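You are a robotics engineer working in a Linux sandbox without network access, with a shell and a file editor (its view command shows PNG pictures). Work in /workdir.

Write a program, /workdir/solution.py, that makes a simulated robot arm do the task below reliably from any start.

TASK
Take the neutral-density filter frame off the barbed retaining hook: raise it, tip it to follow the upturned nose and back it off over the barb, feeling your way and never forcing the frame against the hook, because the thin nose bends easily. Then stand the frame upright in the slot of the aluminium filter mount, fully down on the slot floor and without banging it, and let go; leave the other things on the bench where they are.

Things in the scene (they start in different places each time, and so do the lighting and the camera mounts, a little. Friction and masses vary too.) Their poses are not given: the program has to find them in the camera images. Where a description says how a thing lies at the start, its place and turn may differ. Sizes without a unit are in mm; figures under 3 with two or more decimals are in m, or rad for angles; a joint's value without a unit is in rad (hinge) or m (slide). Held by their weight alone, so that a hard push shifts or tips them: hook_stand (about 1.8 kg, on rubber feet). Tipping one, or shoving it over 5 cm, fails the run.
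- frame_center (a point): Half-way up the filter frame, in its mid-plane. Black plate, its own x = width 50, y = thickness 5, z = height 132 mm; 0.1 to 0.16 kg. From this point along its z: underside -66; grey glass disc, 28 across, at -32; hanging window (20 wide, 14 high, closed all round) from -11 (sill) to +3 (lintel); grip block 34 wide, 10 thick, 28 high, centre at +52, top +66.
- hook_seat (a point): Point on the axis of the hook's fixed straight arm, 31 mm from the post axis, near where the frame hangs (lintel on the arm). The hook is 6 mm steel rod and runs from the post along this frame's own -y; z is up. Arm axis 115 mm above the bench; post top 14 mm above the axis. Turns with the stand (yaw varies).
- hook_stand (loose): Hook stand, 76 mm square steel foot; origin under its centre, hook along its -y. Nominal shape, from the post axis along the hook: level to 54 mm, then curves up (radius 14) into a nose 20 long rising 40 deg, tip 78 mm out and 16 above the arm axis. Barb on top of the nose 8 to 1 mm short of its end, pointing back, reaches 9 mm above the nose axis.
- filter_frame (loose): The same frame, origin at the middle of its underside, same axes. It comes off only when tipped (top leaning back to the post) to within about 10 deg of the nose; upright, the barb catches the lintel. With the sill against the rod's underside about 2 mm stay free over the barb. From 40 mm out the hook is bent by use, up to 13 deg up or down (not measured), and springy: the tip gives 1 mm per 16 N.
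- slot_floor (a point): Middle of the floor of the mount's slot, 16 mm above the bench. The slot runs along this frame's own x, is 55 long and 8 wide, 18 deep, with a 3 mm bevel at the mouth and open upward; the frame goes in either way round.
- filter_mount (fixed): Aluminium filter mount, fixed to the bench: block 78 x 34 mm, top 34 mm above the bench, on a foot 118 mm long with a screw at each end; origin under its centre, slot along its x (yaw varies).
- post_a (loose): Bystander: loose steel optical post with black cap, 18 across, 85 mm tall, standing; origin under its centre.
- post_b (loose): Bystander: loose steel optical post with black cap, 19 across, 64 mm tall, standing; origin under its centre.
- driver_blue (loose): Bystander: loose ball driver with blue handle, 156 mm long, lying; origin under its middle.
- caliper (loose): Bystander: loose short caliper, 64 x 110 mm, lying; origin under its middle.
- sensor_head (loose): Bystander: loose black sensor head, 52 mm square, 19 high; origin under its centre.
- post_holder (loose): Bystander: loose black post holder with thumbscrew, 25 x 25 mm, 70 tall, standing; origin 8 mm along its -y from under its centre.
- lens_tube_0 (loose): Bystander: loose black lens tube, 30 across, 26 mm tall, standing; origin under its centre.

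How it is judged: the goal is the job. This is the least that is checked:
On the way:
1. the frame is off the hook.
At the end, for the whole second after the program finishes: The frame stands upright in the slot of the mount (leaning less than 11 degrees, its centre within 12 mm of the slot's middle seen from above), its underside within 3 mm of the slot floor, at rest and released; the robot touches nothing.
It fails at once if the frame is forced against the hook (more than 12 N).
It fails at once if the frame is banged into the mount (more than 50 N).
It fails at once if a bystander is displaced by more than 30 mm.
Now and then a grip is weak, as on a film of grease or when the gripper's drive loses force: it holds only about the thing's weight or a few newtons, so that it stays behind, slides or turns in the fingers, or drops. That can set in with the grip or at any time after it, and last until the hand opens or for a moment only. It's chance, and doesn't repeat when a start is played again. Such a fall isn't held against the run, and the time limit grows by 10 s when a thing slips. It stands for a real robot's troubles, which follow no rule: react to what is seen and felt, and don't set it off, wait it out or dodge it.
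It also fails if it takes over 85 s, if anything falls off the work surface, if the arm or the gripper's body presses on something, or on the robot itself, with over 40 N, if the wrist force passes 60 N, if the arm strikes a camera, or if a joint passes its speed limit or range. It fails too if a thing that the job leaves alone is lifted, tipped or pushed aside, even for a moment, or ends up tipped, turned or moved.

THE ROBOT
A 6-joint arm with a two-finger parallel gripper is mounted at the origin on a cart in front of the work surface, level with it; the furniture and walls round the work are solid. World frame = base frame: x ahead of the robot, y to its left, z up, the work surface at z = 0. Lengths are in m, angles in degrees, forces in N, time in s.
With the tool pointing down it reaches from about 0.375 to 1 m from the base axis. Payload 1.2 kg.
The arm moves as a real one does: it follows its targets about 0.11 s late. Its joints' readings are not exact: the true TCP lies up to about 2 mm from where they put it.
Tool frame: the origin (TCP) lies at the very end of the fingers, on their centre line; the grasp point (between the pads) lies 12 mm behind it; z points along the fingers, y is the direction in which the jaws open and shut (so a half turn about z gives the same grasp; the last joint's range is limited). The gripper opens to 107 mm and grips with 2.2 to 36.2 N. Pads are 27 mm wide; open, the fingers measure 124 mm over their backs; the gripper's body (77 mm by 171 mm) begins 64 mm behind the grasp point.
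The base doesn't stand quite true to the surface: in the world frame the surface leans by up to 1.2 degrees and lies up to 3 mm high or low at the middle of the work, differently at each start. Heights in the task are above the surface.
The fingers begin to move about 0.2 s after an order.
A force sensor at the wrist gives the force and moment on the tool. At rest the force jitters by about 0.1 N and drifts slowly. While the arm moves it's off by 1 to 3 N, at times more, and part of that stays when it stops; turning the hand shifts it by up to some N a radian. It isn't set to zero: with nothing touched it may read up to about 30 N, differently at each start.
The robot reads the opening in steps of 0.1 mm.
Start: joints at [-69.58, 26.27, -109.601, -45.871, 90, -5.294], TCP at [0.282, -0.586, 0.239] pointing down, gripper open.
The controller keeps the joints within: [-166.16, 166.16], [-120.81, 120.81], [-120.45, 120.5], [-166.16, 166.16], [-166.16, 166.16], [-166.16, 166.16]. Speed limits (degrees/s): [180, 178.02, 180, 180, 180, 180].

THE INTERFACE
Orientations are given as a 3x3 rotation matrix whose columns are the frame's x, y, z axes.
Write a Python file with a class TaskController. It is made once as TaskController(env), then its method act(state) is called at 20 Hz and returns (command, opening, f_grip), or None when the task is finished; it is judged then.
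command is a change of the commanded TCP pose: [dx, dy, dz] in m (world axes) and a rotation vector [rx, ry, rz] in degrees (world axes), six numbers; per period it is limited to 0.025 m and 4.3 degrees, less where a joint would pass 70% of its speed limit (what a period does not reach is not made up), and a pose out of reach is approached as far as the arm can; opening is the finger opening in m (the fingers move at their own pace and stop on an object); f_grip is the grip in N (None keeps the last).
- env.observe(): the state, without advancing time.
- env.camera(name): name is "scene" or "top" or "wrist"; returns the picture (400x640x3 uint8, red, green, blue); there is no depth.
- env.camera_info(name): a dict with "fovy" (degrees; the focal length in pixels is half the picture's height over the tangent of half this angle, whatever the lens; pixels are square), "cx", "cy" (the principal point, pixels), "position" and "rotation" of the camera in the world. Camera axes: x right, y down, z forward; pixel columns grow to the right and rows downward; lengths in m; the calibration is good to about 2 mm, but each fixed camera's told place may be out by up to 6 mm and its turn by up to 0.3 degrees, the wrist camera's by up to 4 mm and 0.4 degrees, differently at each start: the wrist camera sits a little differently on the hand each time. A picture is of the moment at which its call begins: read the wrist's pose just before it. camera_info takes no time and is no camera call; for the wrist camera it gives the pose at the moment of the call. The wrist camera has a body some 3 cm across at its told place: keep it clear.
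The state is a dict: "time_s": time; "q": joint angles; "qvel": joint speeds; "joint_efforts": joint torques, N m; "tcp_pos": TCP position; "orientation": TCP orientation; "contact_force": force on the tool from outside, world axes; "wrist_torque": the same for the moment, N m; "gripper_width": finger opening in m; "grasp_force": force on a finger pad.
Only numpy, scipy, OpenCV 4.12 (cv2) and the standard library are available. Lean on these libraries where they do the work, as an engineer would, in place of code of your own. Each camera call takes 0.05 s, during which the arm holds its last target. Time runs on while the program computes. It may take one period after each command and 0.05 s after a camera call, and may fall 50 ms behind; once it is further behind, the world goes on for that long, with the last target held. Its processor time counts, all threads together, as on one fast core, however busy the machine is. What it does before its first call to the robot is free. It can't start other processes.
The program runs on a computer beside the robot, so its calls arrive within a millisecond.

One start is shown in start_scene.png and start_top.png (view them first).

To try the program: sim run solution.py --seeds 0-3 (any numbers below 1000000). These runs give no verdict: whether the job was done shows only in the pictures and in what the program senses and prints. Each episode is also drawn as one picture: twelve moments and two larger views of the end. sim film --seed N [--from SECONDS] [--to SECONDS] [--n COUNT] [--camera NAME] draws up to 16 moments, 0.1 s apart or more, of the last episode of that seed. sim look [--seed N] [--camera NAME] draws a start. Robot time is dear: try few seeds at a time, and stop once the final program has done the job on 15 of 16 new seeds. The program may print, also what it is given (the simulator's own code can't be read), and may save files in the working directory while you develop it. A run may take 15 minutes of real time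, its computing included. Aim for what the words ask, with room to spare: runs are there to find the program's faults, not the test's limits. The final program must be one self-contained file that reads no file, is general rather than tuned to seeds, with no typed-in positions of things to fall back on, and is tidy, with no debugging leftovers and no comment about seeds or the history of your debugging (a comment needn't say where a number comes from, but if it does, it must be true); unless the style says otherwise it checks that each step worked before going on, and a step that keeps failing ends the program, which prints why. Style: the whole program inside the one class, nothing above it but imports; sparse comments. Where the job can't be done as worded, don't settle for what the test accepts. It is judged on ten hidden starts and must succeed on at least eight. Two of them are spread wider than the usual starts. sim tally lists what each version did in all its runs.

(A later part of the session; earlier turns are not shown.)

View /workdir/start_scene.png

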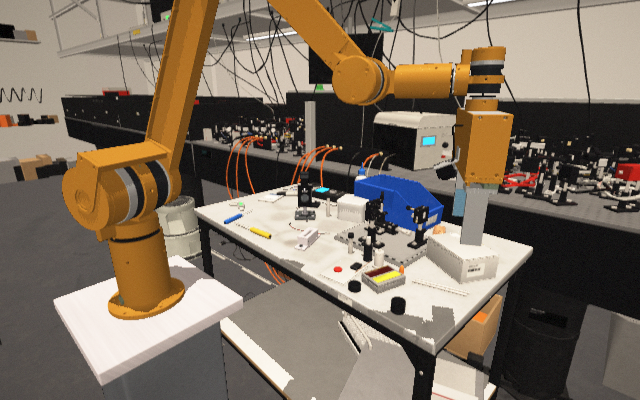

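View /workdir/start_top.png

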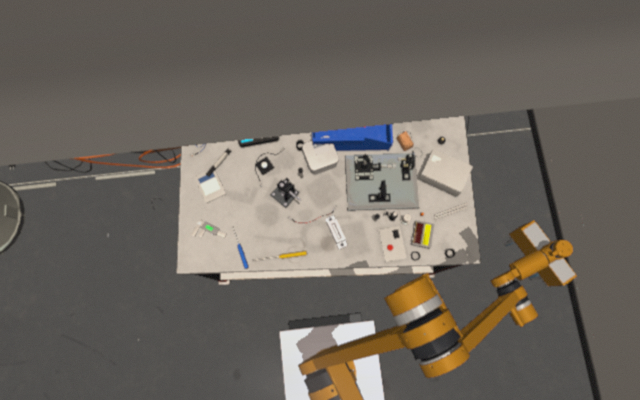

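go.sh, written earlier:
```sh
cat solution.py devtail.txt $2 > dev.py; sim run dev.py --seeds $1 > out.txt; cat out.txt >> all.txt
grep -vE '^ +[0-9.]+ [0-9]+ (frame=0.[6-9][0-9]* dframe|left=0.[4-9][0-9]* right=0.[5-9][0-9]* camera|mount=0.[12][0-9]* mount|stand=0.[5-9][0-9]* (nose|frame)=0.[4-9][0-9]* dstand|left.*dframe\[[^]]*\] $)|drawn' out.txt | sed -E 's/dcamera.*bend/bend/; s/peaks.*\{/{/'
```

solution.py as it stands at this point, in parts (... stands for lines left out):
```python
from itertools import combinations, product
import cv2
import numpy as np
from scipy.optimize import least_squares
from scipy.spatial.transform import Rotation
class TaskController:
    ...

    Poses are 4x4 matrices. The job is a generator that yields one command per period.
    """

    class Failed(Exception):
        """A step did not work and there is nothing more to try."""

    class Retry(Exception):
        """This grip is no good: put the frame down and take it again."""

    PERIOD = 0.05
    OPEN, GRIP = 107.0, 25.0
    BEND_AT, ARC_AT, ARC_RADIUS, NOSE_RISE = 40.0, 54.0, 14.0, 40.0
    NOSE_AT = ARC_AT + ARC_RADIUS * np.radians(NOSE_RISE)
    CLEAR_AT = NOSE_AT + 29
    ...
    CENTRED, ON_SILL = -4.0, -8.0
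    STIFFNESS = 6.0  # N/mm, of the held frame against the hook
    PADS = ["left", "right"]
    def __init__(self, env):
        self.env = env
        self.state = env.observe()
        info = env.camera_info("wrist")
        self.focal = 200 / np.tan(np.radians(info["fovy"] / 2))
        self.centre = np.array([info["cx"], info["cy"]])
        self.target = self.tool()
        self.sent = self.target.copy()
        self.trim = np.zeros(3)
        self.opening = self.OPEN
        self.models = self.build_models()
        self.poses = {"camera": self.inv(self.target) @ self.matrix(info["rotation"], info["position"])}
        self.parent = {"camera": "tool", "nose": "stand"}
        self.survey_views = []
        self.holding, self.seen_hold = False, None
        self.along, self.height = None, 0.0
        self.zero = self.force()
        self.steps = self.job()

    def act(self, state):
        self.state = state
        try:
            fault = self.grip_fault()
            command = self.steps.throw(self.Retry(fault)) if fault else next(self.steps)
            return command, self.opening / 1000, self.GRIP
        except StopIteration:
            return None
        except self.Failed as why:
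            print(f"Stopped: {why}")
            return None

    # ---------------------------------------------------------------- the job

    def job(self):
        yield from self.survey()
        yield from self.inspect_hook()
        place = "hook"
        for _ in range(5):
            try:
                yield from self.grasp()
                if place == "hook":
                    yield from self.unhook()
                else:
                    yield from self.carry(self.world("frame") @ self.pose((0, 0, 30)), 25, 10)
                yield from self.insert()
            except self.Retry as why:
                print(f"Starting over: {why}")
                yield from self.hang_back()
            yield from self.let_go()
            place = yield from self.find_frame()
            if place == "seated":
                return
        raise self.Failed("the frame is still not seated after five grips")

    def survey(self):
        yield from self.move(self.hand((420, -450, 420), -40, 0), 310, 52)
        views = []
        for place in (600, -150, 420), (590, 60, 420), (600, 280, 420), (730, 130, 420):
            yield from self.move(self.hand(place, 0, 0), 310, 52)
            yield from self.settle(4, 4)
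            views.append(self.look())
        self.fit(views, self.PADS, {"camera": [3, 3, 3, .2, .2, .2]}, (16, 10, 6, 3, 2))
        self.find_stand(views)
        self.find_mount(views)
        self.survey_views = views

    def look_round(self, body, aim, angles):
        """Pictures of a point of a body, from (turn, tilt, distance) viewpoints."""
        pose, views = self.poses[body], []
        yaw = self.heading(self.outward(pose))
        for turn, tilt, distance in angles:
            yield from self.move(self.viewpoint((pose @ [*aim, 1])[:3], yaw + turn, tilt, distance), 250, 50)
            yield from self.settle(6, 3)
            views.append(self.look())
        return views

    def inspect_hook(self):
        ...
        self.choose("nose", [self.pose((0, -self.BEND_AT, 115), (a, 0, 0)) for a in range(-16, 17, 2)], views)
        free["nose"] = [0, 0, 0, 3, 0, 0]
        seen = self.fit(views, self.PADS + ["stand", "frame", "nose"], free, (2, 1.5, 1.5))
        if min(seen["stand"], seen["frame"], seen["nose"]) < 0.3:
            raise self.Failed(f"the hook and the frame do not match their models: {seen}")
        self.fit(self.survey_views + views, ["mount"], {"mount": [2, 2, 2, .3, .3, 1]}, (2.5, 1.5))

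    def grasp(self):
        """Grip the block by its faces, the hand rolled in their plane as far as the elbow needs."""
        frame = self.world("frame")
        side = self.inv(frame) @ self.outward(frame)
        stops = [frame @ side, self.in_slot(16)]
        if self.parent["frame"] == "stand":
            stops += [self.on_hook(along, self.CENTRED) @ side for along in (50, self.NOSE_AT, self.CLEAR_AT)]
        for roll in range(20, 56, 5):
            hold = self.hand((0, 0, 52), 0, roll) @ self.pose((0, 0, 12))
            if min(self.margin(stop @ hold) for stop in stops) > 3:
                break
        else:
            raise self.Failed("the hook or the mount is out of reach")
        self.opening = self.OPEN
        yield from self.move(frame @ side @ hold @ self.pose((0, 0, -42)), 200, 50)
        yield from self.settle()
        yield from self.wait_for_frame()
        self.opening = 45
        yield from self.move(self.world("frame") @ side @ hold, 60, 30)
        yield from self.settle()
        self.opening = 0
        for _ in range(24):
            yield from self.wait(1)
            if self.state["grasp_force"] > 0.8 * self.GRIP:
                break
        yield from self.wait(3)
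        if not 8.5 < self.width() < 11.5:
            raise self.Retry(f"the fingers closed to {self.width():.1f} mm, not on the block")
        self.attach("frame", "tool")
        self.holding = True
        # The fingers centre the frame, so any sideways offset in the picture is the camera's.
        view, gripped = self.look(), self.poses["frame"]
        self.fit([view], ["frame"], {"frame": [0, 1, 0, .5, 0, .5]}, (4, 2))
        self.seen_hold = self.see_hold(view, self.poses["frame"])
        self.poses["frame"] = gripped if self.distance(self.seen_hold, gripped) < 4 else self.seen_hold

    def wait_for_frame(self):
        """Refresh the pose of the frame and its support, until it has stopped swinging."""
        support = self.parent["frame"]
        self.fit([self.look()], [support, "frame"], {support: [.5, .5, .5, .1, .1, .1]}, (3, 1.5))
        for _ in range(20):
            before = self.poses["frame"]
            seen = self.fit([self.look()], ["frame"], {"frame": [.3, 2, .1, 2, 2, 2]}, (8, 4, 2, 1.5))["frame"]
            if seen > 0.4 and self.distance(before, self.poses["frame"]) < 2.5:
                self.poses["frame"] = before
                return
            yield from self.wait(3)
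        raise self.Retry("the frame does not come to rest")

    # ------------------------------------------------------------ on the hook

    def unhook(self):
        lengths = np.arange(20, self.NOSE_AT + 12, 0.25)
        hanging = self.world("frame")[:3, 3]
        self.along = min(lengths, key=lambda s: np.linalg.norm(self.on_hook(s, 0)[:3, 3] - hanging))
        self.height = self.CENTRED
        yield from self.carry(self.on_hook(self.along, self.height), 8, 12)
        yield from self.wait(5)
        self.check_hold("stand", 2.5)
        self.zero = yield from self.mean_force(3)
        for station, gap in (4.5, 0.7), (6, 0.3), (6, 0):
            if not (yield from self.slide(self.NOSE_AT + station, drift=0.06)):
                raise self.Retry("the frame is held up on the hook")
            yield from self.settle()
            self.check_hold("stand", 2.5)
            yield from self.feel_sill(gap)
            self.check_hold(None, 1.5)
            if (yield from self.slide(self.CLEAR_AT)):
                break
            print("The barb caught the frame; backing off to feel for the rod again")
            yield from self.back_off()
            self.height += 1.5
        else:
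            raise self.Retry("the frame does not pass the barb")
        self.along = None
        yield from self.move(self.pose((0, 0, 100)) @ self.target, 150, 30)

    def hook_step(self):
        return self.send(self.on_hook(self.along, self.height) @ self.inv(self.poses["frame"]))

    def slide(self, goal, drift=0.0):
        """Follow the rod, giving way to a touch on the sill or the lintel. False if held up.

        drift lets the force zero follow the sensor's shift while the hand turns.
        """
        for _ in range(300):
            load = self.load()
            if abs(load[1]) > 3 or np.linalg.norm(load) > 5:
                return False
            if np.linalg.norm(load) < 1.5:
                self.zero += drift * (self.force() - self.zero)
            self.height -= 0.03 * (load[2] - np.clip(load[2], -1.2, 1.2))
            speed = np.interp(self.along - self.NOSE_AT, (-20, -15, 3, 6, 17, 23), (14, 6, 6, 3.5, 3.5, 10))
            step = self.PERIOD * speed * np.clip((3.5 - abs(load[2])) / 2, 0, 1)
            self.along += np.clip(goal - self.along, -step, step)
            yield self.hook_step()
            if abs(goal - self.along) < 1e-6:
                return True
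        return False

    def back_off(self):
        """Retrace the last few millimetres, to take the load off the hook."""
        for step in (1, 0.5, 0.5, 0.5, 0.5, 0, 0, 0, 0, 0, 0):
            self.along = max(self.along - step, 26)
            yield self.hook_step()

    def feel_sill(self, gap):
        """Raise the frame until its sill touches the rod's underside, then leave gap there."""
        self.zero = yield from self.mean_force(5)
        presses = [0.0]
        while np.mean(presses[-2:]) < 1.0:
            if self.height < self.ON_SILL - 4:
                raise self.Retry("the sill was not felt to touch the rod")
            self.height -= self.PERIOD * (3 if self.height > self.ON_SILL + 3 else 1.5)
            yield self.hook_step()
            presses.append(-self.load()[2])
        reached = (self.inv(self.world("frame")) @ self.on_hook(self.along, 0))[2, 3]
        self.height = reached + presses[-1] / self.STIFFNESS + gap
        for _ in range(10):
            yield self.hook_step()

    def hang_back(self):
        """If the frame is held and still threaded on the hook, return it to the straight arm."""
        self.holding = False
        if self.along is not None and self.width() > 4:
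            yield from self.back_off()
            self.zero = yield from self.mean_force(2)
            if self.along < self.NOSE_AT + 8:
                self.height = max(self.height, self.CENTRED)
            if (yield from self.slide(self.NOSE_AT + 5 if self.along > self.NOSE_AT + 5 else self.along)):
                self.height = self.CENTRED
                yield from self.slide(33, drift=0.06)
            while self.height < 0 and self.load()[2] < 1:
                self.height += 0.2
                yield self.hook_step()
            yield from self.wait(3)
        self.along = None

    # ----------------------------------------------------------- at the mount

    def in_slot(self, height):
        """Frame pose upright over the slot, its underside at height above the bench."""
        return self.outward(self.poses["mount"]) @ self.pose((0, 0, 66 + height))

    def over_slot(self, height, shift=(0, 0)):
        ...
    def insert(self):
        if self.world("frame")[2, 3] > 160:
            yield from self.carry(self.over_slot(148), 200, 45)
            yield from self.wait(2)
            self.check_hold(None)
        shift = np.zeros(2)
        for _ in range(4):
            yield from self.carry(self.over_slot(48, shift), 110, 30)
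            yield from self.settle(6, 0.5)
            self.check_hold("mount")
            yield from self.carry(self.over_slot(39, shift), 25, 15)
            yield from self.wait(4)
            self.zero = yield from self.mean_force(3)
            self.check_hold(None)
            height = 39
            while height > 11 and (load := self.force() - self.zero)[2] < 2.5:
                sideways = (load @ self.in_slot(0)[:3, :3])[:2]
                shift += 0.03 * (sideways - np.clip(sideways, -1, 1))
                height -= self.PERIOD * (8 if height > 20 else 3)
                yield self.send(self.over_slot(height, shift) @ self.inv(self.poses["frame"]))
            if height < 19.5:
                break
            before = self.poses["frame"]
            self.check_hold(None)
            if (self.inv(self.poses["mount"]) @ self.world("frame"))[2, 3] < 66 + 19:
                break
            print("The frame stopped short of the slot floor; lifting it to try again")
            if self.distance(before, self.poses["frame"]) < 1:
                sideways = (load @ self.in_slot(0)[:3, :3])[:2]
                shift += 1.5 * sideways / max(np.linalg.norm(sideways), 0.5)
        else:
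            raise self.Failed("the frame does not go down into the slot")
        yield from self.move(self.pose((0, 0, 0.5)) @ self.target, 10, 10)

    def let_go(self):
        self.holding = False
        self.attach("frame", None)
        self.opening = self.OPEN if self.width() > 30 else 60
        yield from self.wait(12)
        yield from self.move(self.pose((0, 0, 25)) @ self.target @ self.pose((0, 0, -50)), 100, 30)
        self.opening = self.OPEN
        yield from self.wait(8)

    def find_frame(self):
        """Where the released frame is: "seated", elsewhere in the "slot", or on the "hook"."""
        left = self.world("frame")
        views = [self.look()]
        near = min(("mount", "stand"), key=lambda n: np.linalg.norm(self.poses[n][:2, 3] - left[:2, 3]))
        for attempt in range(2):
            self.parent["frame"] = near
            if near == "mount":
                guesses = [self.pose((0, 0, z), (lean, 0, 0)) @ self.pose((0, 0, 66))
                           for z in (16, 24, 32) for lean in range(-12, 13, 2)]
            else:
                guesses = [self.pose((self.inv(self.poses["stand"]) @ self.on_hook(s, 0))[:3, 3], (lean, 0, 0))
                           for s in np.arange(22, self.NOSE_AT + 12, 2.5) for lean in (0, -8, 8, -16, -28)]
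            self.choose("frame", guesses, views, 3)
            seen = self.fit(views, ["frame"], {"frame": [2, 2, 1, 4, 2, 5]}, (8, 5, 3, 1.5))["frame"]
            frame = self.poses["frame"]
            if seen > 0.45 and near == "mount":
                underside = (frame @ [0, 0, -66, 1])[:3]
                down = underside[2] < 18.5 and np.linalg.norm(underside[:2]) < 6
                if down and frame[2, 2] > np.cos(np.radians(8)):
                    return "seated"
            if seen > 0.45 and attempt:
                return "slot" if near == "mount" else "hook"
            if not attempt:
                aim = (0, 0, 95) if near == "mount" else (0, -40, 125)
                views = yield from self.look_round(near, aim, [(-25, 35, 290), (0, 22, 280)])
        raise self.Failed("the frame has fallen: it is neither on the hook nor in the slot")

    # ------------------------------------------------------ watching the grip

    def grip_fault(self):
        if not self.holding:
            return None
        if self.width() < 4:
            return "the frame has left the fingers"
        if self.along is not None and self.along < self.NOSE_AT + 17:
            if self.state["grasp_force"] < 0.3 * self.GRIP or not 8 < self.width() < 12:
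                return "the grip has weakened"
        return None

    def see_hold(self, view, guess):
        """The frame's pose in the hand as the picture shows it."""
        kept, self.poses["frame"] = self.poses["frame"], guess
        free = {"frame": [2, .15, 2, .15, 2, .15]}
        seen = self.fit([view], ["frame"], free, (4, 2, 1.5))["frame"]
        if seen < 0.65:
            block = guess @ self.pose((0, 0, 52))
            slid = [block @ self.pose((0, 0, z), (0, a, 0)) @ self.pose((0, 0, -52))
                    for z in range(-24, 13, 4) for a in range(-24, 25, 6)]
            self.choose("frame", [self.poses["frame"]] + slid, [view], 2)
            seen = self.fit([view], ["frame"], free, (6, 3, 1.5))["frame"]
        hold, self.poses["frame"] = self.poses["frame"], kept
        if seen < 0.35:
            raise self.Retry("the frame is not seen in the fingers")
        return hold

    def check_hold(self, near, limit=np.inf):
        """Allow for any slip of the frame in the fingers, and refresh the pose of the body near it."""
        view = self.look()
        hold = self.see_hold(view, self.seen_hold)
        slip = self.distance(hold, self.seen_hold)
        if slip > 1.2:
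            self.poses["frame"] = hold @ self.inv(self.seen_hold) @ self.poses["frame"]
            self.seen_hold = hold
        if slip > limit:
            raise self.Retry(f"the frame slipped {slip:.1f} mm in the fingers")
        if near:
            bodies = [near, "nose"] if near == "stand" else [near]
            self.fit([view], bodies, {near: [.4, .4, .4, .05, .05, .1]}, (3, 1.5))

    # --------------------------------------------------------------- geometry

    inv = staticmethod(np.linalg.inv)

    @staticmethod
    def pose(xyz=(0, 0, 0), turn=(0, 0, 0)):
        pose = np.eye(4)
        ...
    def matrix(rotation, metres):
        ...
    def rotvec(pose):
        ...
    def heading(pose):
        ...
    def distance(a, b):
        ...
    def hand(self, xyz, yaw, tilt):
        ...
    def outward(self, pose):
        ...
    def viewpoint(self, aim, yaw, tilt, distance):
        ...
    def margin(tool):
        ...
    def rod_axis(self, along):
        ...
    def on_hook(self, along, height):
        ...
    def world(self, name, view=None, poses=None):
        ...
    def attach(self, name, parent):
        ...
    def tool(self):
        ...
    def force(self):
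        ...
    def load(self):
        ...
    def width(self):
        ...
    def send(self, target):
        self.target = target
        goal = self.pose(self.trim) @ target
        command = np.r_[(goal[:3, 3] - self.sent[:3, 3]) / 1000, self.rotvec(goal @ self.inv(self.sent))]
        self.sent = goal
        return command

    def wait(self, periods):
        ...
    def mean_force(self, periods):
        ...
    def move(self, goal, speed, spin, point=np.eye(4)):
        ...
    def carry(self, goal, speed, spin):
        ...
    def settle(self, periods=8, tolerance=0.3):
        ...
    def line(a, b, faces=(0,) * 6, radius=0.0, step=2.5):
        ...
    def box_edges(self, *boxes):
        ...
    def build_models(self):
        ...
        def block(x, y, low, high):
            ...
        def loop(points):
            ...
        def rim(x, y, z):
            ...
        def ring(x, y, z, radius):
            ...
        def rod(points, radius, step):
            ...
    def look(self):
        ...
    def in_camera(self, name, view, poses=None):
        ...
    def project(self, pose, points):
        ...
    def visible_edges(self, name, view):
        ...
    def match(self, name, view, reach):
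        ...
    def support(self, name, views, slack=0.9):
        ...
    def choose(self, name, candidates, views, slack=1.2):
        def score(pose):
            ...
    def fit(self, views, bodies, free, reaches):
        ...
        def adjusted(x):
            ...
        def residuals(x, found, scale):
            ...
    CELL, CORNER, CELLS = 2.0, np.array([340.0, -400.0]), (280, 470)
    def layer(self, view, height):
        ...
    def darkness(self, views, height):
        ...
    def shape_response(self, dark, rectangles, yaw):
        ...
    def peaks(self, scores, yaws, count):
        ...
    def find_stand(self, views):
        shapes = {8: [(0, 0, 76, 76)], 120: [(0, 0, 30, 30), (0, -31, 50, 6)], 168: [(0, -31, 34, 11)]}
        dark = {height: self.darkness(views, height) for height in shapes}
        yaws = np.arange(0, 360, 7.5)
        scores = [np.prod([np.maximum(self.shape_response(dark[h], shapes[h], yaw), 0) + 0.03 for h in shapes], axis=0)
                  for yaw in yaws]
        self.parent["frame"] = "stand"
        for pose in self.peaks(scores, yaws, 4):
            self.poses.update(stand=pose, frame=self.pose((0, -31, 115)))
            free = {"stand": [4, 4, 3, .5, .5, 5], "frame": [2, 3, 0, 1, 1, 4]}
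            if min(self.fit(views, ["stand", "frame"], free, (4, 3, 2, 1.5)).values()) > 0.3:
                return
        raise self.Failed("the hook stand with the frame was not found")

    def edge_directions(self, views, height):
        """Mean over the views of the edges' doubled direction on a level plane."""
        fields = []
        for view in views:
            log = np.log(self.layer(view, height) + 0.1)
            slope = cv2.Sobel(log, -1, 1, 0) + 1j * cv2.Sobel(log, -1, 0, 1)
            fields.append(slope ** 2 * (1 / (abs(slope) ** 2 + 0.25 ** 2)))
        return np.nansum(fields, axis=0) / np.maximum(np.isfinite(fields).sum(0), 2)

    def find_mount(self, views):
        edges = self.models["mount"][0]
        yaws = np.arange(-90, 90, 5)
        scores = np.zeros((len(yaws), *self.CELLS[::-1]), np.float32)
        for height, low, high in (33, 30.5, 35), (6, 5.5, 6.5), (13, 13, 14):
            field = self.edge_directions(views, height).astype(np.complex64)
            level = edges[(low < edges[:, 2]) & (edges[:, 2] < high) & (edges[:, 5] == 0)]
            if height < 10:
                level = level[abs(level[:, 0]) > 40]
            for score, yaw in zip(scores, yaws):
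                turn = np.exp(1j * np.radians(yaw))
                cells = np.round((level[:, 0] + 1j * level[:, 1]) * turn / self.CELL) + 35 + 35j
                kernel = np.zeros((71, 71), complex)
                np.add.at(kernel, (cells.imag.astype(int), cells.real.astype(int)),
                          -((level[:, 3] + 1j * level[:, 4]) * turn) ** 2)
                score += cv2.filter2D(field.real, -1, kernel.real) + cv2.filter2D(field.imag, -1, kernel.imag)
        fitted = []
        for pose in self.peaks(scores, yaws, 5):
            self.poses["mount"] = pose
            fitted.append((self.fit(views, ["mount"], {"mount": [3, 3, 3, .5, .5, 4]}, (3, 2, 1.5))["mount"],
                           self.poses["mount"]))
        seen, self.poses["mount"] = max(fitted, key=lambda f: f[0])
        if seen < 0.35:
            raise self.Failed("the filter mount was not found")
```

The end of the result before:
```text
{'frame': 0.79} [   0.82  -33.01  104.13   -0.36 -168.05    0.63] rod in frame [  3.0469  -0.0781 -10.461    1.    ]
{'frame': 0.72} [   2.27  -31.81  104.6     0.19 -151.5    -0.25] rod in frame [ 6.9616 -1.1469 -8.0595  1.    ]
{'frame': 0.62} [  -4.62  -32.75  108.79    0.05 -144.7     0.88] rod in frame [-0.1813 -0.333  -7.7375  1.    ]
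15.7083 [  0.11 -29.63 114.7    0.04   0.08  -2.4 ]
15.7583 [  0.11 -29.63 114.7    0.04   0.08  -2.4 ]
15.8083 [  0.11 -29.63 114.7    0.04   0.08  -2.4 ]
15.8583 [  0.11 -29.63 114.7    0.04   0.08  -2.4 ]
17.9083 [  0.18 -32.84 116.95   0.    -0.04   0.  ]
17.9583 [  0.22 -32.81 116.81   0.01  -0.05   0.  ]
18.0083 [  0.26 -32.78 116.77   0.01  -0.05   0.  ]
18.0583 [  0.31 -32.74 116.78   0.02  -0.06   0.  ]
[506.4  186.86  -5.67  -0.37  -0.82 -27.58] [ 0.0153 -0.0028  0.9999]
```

```bash
cd /workdir; python3 - <<'E'
s=open('solution.py').read()
def between(a,b,new):
    global s
    i=s.index(a); j=s.index(b,i); s=s[:i]+new+s[j:]
between("    class Retry(Exception)","    PERIOD =",'''    class Regrip(Exception):
        """The frame, still on the hook, has to be gripped afresh."""

    class Dropped(Exception):
        """The frame has left the fingers."""

''')
between("            fault = self.grip_fault()","            return command",'''            fault = self.grip_fault()
            command = self.steps.throw(fault) if fault else next(self.steps)
''')
between("    def job(self):","    def look_round",'''    def job(self):
        yield from self.survey()
        yield from self.inspect_hook()
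        for _ in range(3):
            try:
                yield from self.grasp()
                if self.along is not None:
                    yield from self.unhook()
                else:
                    yield from self.carry(self.world("frame") @ self.pose((0, 0, 30)), 25, 10)
                yield from self.insert()
            except self.Dropped:
                print("The frame has left the fingers")
            yield from self.let_go()
            if (yield from self.is_seated()):
                return
            print("The frame is in the slot but not seated; taking it again")
        raise self.Failed("the frame does not stay seated in the slot")

    def survey(self):
        yield from self.move(self.hand((420, -450, 420), -40, 0), 310, 52)
        for x, y in (570, -130), (550, 70), (560, 300), (710, 280), (720, 20):
            yield from self.move(self.hand((x, y, 420), 0, 0), 310, 52)
            yield from self.settle(4, 4)
            self.survey_views.append(self.look())
        self.fit(self.survey_views, self.PADS, {"camera": [3, 3, 3, .2, .2, .2]}, (16, 10, 6, 3, 2))
        self.find_stand(self.survey_views)
        self.find_mount(self.survey_views)

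''')
between("    def grasp(self):","    def hook_step",'''    def grasp(self):
        """Grip the block by its faces, the hand rolled in their plane as far as the elbow needs."""
        support, frame = self.parent["frame"], self.world("frame")
        side = self.inv(frame) @ self.outward(frame)
        stops = [frame @ side, self.in_slot(16)]
        if support == "stand":
            stops += [self.on_hook(along, self.CENTRED) @ side for along in (50, self.NOSE_AT, self.CLEAR_AT)]
        for roll in range(20, 56, 5):
            hold = side @ self.hand((0, 0, 52), 0, roll) @ self.pose((0, 0, 12))
            if min(self.margin(stop @ side @ hold) for stop in stops) > 3:
                break
        else:
            raise self.Failed("the hook or the mount is out of reach")
        for _ in range(3):
            self.opening = self.OPEN
            yield from self.move(self.world("frame") @ hold @ self.pose((0, 0, -42)), 200, 50)
            yield from self.settle()
            self.fit([self.look()], [support, "frame"], {support: [.5, .5, .5, .1, .1, .1]}, (3, 1.5))
            self.opening = 45
            yield from self.move(self.world("frame") @ hold, 60, 30)
            yield from self.settle()
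            if (yield from self.close()):
                break
        else:
            raise self.Failed("the fingers do not close on the grip block")
        self.seat = self.world("frame")
        if support == "stand":
            self.along = -self.poses["frame"][1, 3]
        self.attach("frame", "tool")
        self.holding = True
        # The fingers centre the frame, so any sideways offset in the picture is the camera's.
        view, gripped = self.look(), self.poses["frame"]
        self.fit([view], ["frame"], {"frame": [0, 1, 0, .5, 0, .5]}, (4, 2))
        self.seen_hold = self.see_hold(view, self.poses["frame"])
        self.poses["frame"] = gripped if self.distance(self.seen_hold, gripped) < 4 else self.seen_hold

    def close(self):
        self.opening = 0
        yield from self.wait(6)
        for _ in range(14):
            if self.state["grasp_force"] > 0.8 * self.GRIP:
                break
            yield from self.wait(1)
        yield from self.wait(3)
        return 8.5 < self.width() < 11.5

    # ------------------------------------------------------------ on the hook

    def unhook(self):
        start = self.along
        for attempt in range(4):
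            try:
                if attempt:
                    yield from self.regrip(start, attempt)
                self.guard_grip = True
                yield from self.work_off()
                break
            except self.Regrip as why:
                print(f"Gripping again: {why}")
            finally:
                self.guard_grip = False
        else:
            raise self.Failed("the frame does not come off the hook")
        self.along = None
        yield from self.move(self.pose((0, 0, 100)) @ self.target, 150, 30)

    def work_off(self):
        """Raise the frame, tip it round the bend, feel for the nose's underside and pass the barb."""
        yield from self.centre_on_rod()
        if self.check_hold("stand") > 2:
            yield from self.centre_on_rod()
            if self.check_hold() > 2:
                raise self.Regrip("the frame stays behind")
        for station, gap in (4.5, 0.7), (6, 0.3), (6, 0):
            for _ in range(3):
                self.zero = yield from self.mean_force(3)
                arrived = yield from self.slide(self.NOSE_AT + station, drift=0.06)
                yield from self.settle() if arrived else self.back_off()
                if self.check_hold("stand") < 1.5 and arrived:
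                    break
                yield from self.centre_on_rod()
            else:
                raise self.Regrip("the frame keeps slipping or catching")
            yield from self.feel_sill(gap)
            if self.check_hold() > 1.5:
                raise self.Regrip("the frame slid under the touch of the rod")
            if (yield from self.slide(self.CLEAR_AT)):
                return
            print("The frame caught at the barb; backing off to feel for the rod again")
            yield from self.back_off()
            self.check_hold()
        raise self.Regrip("the frame does not pass the barb")

    def centre_on_rod(self):
        self.height = self.CENTRED
        yield from self.carry(self.on_hook(self.along, self.height), 7, 10)
        yield from self.wait(5)

''')
between("    def slide(self, goal","    def back_off",'''    def slide(self, goal, drift=0.0):
        """Follow the rod, giving way to a touch on the sill or the lintel. False if held up.

        drift lets the force zero follow the sensor's shift while the hand turns.
        """
        for _ in range(300):
            load = self.load()
            if load[1] * np.sign(goal - self.along) > 3 or np.linalg.norm(load) > 5:
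                return False
            if np.linalg.norm(load) < 1.5:
                self.zero += drift * (self.force() - self.zero)
            self.height -= 0.03 * (load[2] - np.clip(load[2], -1.2, 1.2))
            if self.along < self.NOSE_AT + 6 and goal < self.NOSE_AT + 7 and abs(load[2]) < 1:
                self.height += np.clip(self.CENTRED - self.height, -0.15, 0.15)
            speed = np.interp(self.along - self.NOSE_AT, (-20, -15, 3, 6, 17, 23), (14, 6, 6, 3.5, 3.5, 10))
            step = self.PERIOD * speed * np.clip((3.5 - abs(load[2])) / 2, 0, 1)
            self.along += np.clip(goal - self.along, -step, step)
            yield self.hook_step()
            if abs(goal - self.along) < 1e-6:
                return True
        return False

''')
s=s.replace('raise self.Retry("the sill was','raise self.Regrip("the sill was')
between("    def hang_back(self)","    # ----------------------------------------------------------- at the mount",'''    def regrip(self, start, attempt):
        """Rest the frame where it hung, then open the fingers only briefly: it balances finely there."""
        yield from self.wait(3)
        self.check_hold()
        if self.along > start + 1:
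            self.zero = yield from self.mean_force(2)
            if not (yield from self.slide(start, drift=0.06)):
                yield from self.centre_on_rod()
                self.zero = yield from self.mean_force(2)
                if not (yield from self.slide(start, drift=0.06)):
                    raise self.Failed("the frame cannot be brought back along the hook")
            yield from self.wait(3)
            self.check_hold()
        yield from self.carry(self.seat @ self.pose((0, 0, 1.5)), 7, 10)
        yield from self.wait(3)
        self.zero = yield from self.mean_force(2)
        for lift in np.arange(1.5, -1, -0.15):
            yield self.send(self.seat @ self.pose((0, 0, lift)) @ self.inv(self.poses["frame"]))
            if self.load()[2] > 0.7:
                break
        self.opening = 14 + 8 * attempt
        yield from self.wait(1 + attempt)
        if not (yield from self.close()):
            raise self.Failed("the fingers do not close on the grip block")
        self.check_hold()

''')
s=s.replace("self.check_hold(None)","self.check_hold()")
between("    def let_go(self)","    def see_hold",'''    def let_go(self):
        self.holding, self.along = False, None
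        self.attach("frame", "mount")
        self.opening = 60
        yield from self.wait(12)
        yield from self.move(self.pose((0, 0, 25)) @ self.target @ self.pose((0, 0, -50)), 100, 30)
        self.opening = self.OPEN
        yield from self.wait(8)

    def is_seated(self):
        """True if the released frame stands upright on the slot floor, False if it is otherwise in the slot."""
        guesses = [self.pose((0, 0, z), (lean, 0, 0)) @ self.pose((0, 0, 66))
                   for z in (16, 31) for lean in range(-12, 13, 2)]
        views = [self.look()]
        for closer in False, True:
            if closer:
                yield from self.move(self.pose((0, 0, 40)) @ self.target, 150, 30)
                views = yield from self.look_round("mount", (0, 0, 100), [(-25, 30, 300), (0, 22, 290)])
            self.choose("frame", guesses, views, 3)
            free = {"frame": [1, 1, .5, 4, 1, 2], "mount": [.5, .5, .5, 0, 0, 0]}
            seen = self.fit(views, ["frame", "mount"], free, (6, 3, 1.5))["frame"] > 0.45
            frame = self.poses["frame"]
            underside = (frame @ [0, 0, -66, 1])[:3]
            if seen and underside[2] < 19 and np.linalg.norm(underside[:2]) < 6 and frame[2, 2] > np.cos(np.radians(8)):
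                return True
        if not seen:
            raise self.Failed("the frame is not in the slot; it has fallen")
        return False

    # ------------------------------------------------------ watching the grip

    def grip_fault(self):
        if self.holding and self.width() < 4:
            self.holding = False
            return self.Dropped()
        weak = self.state["grasp_force"] < 0.3 * self.GRIP or not 8 < self.width() < 12
        self.weak_periods = self.weak_periods + 1 if weak else 0
        if self.guard_grip and self.weak_periods > 8 and self.along < self.NOSE_AT + 17:
            return self.Regrip("the fingers have lost their force")
        return None

''')
between("        hold, self.poses[\"frame\"] = self.poses","    # --------------------------------------------------------------- geometry",'''        hold, self.poses["frame"] = self.poses["frame"], kept
        return hold if seen > 0.4 else guess

    def check_hold(self, near=None):
        """Allow for any slip in the fingers and return its size; refresh the pose of the body near."""
        view = self.look()
        hold = self.see_hold(view, self.seen_hold)
        slip = self.distance(hold, self.seen_hold)
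        if slip > 1.2:
            print(f"The frame has moved {slip:.1f} mm in the fingers")
            self.poses["frame"] = hold @ self.inv(self.seen_hold) @ self.poses["frame"]
            self.seen_hold = hold
            if self.along is not None:
                self.height = self.rod_height()
        if near:
            bodies = [near, "nose"] if near == "stand" else [near]
            self.fit([view], bodies, {near: [.4, .4, .4, .05, .05, .1]}, (3, 1.5))
        return slip

''')
s=s.replace('''        reached = (self.inv(self.world("frame")) @ self.on_hook(self.along, 0))[2, 3]
        self.height = reached + presses''','''        self.height = self.rod_height() + presses''')
s=s.replace('''    def hook_step(self):''','''    def rod_height(self):
        return (self.inv(self.world("frame")) @ self.on_hook(self.along, 0))[2, 3]

    def hook_step(self):''')
s=s.replace('''        self.holding, self.seen_hold = False, None
''','''        self.holding, self.guard_grip, self.weak_periods = False, False, 0
        self.seat = self.seen_hold = None
''')
between("        for pose in self.peaks(scores, yaws, 4)","    def edge_directions",'''        fitted = []
        for pose in self.peaks(scores, yaws, 3):
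            self.poses.update(stand=pose, frame=self.pose((0, -31, 115)))
            free = {"stand": [4, 4, 3, .5, .5, 5], "frame": [2, 3, 0, 1, 1, 4]}
            fitted.append((np.mean(list(self.fit(views, list(free), free, (4, 3, 2, 1.5)).values())), self.poses))
            self.poses = dict(self.poses)
        seen, self.poses = max(fitted, key=lambda f: f[0])
        if seen < 0.35:
            raise self.Failed("the hook stand with the frame was not found")

''')
open('solution.py','w').write(s)
s=open('devtail.txt').read()
s=s[:s.index("    def find_frame")]+'''    def is_seated(s):
        r=yield from super().is_seated()
        T=s.poses['frame'];print('%.1f'%s.state['time_s'],'FOUND',r,(T@[0,0,-66,1])[:3],s.rotvec(T))
        return r
    def grip_fault(s):
        if s.holding and s.state['grasp_force']<20 and getattr(s,'gf',25)>=20: print('%.2f'%s.state['time_s'],'DIP',s.state['grasp_force'],s.stack())
        s.gf=s.state['grasp_force'] if s.holding else 25
        return super().grip_fault()
    def regrip(s,*a):
        print('%.1f'%s.state['time_s'],'regrip from',s.along,s.height)
        yield from super().regrip(*a)
        print('%.1f'%s.state['time_s'],'regripped',(s.inv(s.seat)@s.world('frame'))[:3,3],s.rotvec(s.inv(s.seat)@s.world('frame')))
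'''
s=s.replace("if 'survey' in s.stack() or s.state['time_s']<9","if s.state['time_s']<8")
open('devtail.txt','w').write(s)
E
cat > inj.txt <<'E'

_D=TaskController
class TaskController(_D):
    # test-only faults: (phase trigger, kind)
    def act(s,st):
        plan={'25180738':('start','force'),'20640906':('bend','blip'),'19572134':('barb','force'),'24639141':('transit','blip'),'20296747':('start','grease'),'23297851':('nose','blip')}.get(s.id)
        when,kind=plan; ph=s.__dict__.setdefault('ph',0); k=s.stack()
        go={'start':s.holding,'bend':(s.along or 0)>56,'nose':(s.along or 0)>s.NOSE_AT+7,'barb':(s.along or 0)>s.NOSE_AT+9,'transit':k.startswith('insert') and s.world('frame')[2,2]>0.95}[when]
        if ph==0 and go: s.ph=1;s.t0=st['time_s'];print('INJECT',plan,s.t0)
        if s.ph==1 and kind=='grease': st=dict(st,grasp_force=25.)
        r=super().act(st)
        if r is None or s.ph!=1: return r
        if kind=='blip':
            s.ph=2; return r[0],0.0104,r[2]
        if r[1]>0.012: s.ph=2; return r
        return r[0],r[1],2.2
E
sed -i 's/mount=0.\[12\]\[0-9\]\* mount/mount=0.[1-3][0-9]* mount|stand=0.[0-2][0-9]* frame=[0-9.]* stand/' go.sh; sh go.sh 1-6 inj.txt
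```

```text
seed 1: ran (46.08 s, 3.13 s of it while the program computed)
  {'wrist_N': 2.64, 'joint_speed': 0.38}
  printed:
    id 25180738
    6.0 1 stand=0.58 frame=0.53 stand[505.46 203.4   -1.76   0.45   0.35  41.36] frame[  1.28 -31.03 115.     0.08  -0.38  -0.95] 
    6.0 2 stand=0.3 frame=0.26 stand[511.09 208.85  -3.37   0.34   0.16  41.53] frame[  1.34 -31.92 115.     0.07  -0.96   0.83] 
    6.0 4 mount=0.49 mount[559.29 -17.9   -2.98  -0.39   0.71   1.42] 
    12.9 10 left=0.49 right=0.75 stand=0.65 frame=0.72 nose=0.71 bend 0.7
    12.9 11 mount=0.49 dmount[-0.45 -0.64  2.1   0.43  0.16  0.01] 
    INJECT ('start', 'force') 17.325
    17.38 DIP 2.199614569544792 unhook/work_off/centre_on_rod/carry/move
    Gripping again: the fingers have lost their force
    17.8 regrip from 31.444002950360954 -4.0
    19.57 DIP 0.0 unhook/regrip/regrip/close/wait
    The frame has moved 1.7 mm in the fingers
    19.9 regripped [-0.19 -0.21  0.03] [0.09 0.97 0.02]
    29.2 touch at -7.07
    37.7 24 mount=0.34 dmount[ 0.24 -0.3   0.01  0.01  0.   -0.1 ] 
    42.9 floor at [ 0.4  -0.   15.37]
    44.7 26 frame=0.85 mount=0.39 dframe[ 0.51  1.01 -0.26 -0.68  0.14  0.2 ] dmount[ 0.03 -0.11 -0.31 -0.   -0.   -0.  ] 
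    44.7 FOUND True [ 0.35  0.22 15.74] [-0.68  0.14  0.2 ]
seed 2: ran (42.05 s, 3.25 s of it while the program computed)
  {'wrist_N': 3.67, 'joint_speed': 0.34}
  printed:
    id 20640906
    6.0 1 stand=0.59 frame=0.6 stand[546.9  241.76   0.96   0.55  -0.52   5.35] frame[ -0.51 -30.23 115.     0.31  -0.35  -2.68] 
    6.0 2 stand=0.38 frame=0.47 stand[858.56 163.3   -2.65  -0.1   -0.86 -86.88] frame[ -2.72 -37.48 115.     0.52  -0.56   1.44] 
    6.0 4 mount=0.46 mount[561.11 -54.19  -3.57   0.6   -0.04   7.12] 
    13.0 10 left=0.52 right=0.76 stand=0.74 frame=0.77 nose=0.68 bend -6.3
    13.0 11 mount=0.53 dmount[-1.33 -0.83  1.54  0.04  0.11  0.36] 
    INJECT ('bend', 'blip') 20.25
    20.50 DIP 5.5277614295482635 unhook/work_off/slide
    25.4 touch at -6.83
    33.8 22 mount=0.64 dmount[-0.03 -0.21  0.35  0.03 -0.    0.01] 
    38.9 floor at [ 0.41 -0.28 15.5 ]
    40.6 24 frame=0.86 mount=0.63 dframe[ 0.17  0.46 -0.22 -0.3  -0.45  0.61] dmount[ 0.01 -0.17 -0.16  0.   -0.    0.  ] 
    40.6 FOUND True [ 0.69  0.13 15.78] [-0.3  -0.45  0.61]
seed 3: ran (63.38 s, 3.23 s of it while the program computed)
  {'wrist_N': 3.39, 'joint_speed': 0.41}
  printed:
    id 19572134
    6.0 1 stand=0.54 frame=0.56 stand[656.37  93.14  -1.5    0.64  -0.49 -11.93] frame[ -1.97 -30.8  115.     0.05  -0.71  -1.84] 
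    6.0 4 mount=0.52 mount[495.8  -27.25  -6.8    0.01  -0.7    6.6 ] 
    13.0 10 left=0.5 right=0.72 stand=0.7 frame=0.74 nose=0.66 bend 5.6
    13.0 11 mount=0.55 dmount[-0.77 -1.23  1.64  0.02 -0.37  0.69] 
    26.8 touch at -6.86
    INJECT ('barb', 'force') 28.0667
    28.12 DIP 2.2138159722089767 unhook/work_off/slide
    Gripping again: the fingers have lost their force
    28.5 regrip from 74.46868739900484 -6.156426421296695
    37.07 DIP 0.0 unhook/regrip/regrip/close/wait
    37.4 regripped [ 0.05  0.04 -0.24] [ 0.01 -0.09 -0.01]
    37.47 DIP 7.876609414815903 unhook/work_off/centre_on_rod/carry/move
    The frame has moved 2.1 mm in the fingers
    47.0 touch at -6.59
    55.3 31 mount=0.4 dmount[-0.08 -0.21  0.32  0.    0.    0.04] 
    60.2 floor at [ 0.15 -0.11 15.88]
    62.0 33 frame=0.82 mount=0.55 dframe[-0.33  0.39 -0.15  0.07 -0.23  0.54] dmount[ 0.18 -0.05  0.02 -0.   -0.    0.  ] 
    62.0 FOUND True [-0.06  0.47 15.85] [ 0.07 -0.23  0.54]
seed 4: ran (44.4 s, 3.35 s of it while the program computed)
  {'wrist_N': 2.78, 'joint_speed': 0.45}
  printed:
    id 24639141
    6.0 1 stand=0.62 frame=0.58 stand[501.37 167.63   0.03  -0.01   0.11 -15.3 ] frame[  0.66 -30.48 115.     0.34   0.32  -2.45] 
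    6.0 2 stand=0.34 frame=0.59 stand[505.51 166.68  -0.12  -0.28   1.51 -17.52] frame[ -4.94 -31.71 115.     0.81  -0.76  -0.36] 
    6.0 4 mount=0.54 mount[577.26 -39.52  -0.48  -0.54   0.01   7.43] 
    13.2 10 left=0.51 right=0.69 stand=0.75 frame=0.71 nose=0.6 bend 9.0
    13.2 11 mount=0.63 dmount[-0.84 -0.65  1.13 -0.17  0.42  0.26] 
    17.60 DIP 9.606470614671707 unhook/work_off/centre_on_rod/carry/move
    The frame has moved 2.2 mm in the fingers
    27.9 touch at -7.04
    INJECT ('transit', 'blip') 34.7
    34.95 DIP 5.716539099812508 insert/insert/carry/move
    36.4 23 mount=0.57 dmount[ 0.14  0.22  0.39  0.01  0.   -0.06] 
    41.2 floor at [ 0.16 -0.11 16.05]
    43.0 25 frame=0.88 mount=0.62 dframe[ 0.22  0.07 -0.23  0.5   0.02  0.43] dmount[ 0.   -0.09  0.1  -0.    0.    0.  ] 
    43.0 FOUND True [ 0.19  0.65 15.77] [0.5  0.02 0.43]
seed 5: ran (43.95 s, 3.25 s of it while the program computed)
  {'wrist_N': 3.12, 'joint_speed': 0.43}
  printed:
    id 20296747
    6.0 1 stand=0.61 frame=0.63 stand[531.98 286.38   2.46   0.84  -0.14 -19.01] frame[  0.2  -31.83 115.     0.37  -0.24  -2.93] 
    6.0 4 mount=0.55 mount[536.38   8.02  -3.18   0.91  -0.06   7.36] 
    13.2 10 left=0.52 right=0.63 stand=0.78 frame=0.75 nose=0.75 bend -11.8
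    13.2 11 mount=0.66 dmount[-0.84 -1.54  1.44 -0.26 -0.33  0.35] 
    INJECT ('start', 'grease') 17.55
    27.6 touch at -7.36
    35.9 22 mount=0.69 dmount[-0.47  0.94  0.44  0.02  0.    0.12] 
    40.8 floor at [ 0.26 -0.06 15.75]
    42.5 24 frame=0.88 mount=0.69 dframe[ 0.21  0.88 -0.3   0.05  0.02  0.89] dmount[ 0.01 -0.1   0.03  0.    0.   -0.  ] 
    42.5 FOUND True [ 0.19  0.93 15.7 ] [0.05 0.02 0.89]
seed 6: ran (43.97 s, 3.22 s of it while the program computed)
  {'wrist_N': 3.15, 'joint_speed': 0.38}
  printed:
    id 23297851
    6.0 1 stand=0.53 frame=0.52 stand[603.49  59.85   0.19   0.3    0.9  -28.81] frame[ -1.1  -30.17 115.    -0.15   0.02  -1.25] 
    6.0 4 mount=0.59 mount[451.01 -71.89   0.85  -0.3    0.65 -17.07] 
    6.0 6 mount=0.42 mount[461.96 -75.27   0.88  -0.47  -0.01 -16.91] 
    6.0 7 mount=0.44 mount[443.85 -69.85   0.92  -0.55   0.24 -16.93] 
    13.4 10 left=0.53 right=0.69 stand=0.78 frame=0.74 nose=0.66 bend 4.4
    13.4 11 mount=0.67 dmount[ 0.85 -2.45  0.87 -0.21  0.12  0.46] 
    27.7 touch at -6.86
    INJECT ('nose', 'blip') 28.4167
    28.67 DIP 1.7047426477074623 unhook/work_off/slide
    36.0 22 mount=0.6 dmount[-0.12  0.37  0.47  0.01 -0.    0.02] 
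    40.9 floor at [-0.02 -0.01 15.98]
    42.6 24 frame=0.83 mount=0.65 dframe[-0.24  0.67 -0.19  0.3  -0.13  0.62] dmount[ 0.4  -0.03  0.07 -0.   -0.    0.  ] 
    42.6 FOUND True [-0.09  1.02 15.81] [ 0.3  -0.13  0.62]
6 run
```

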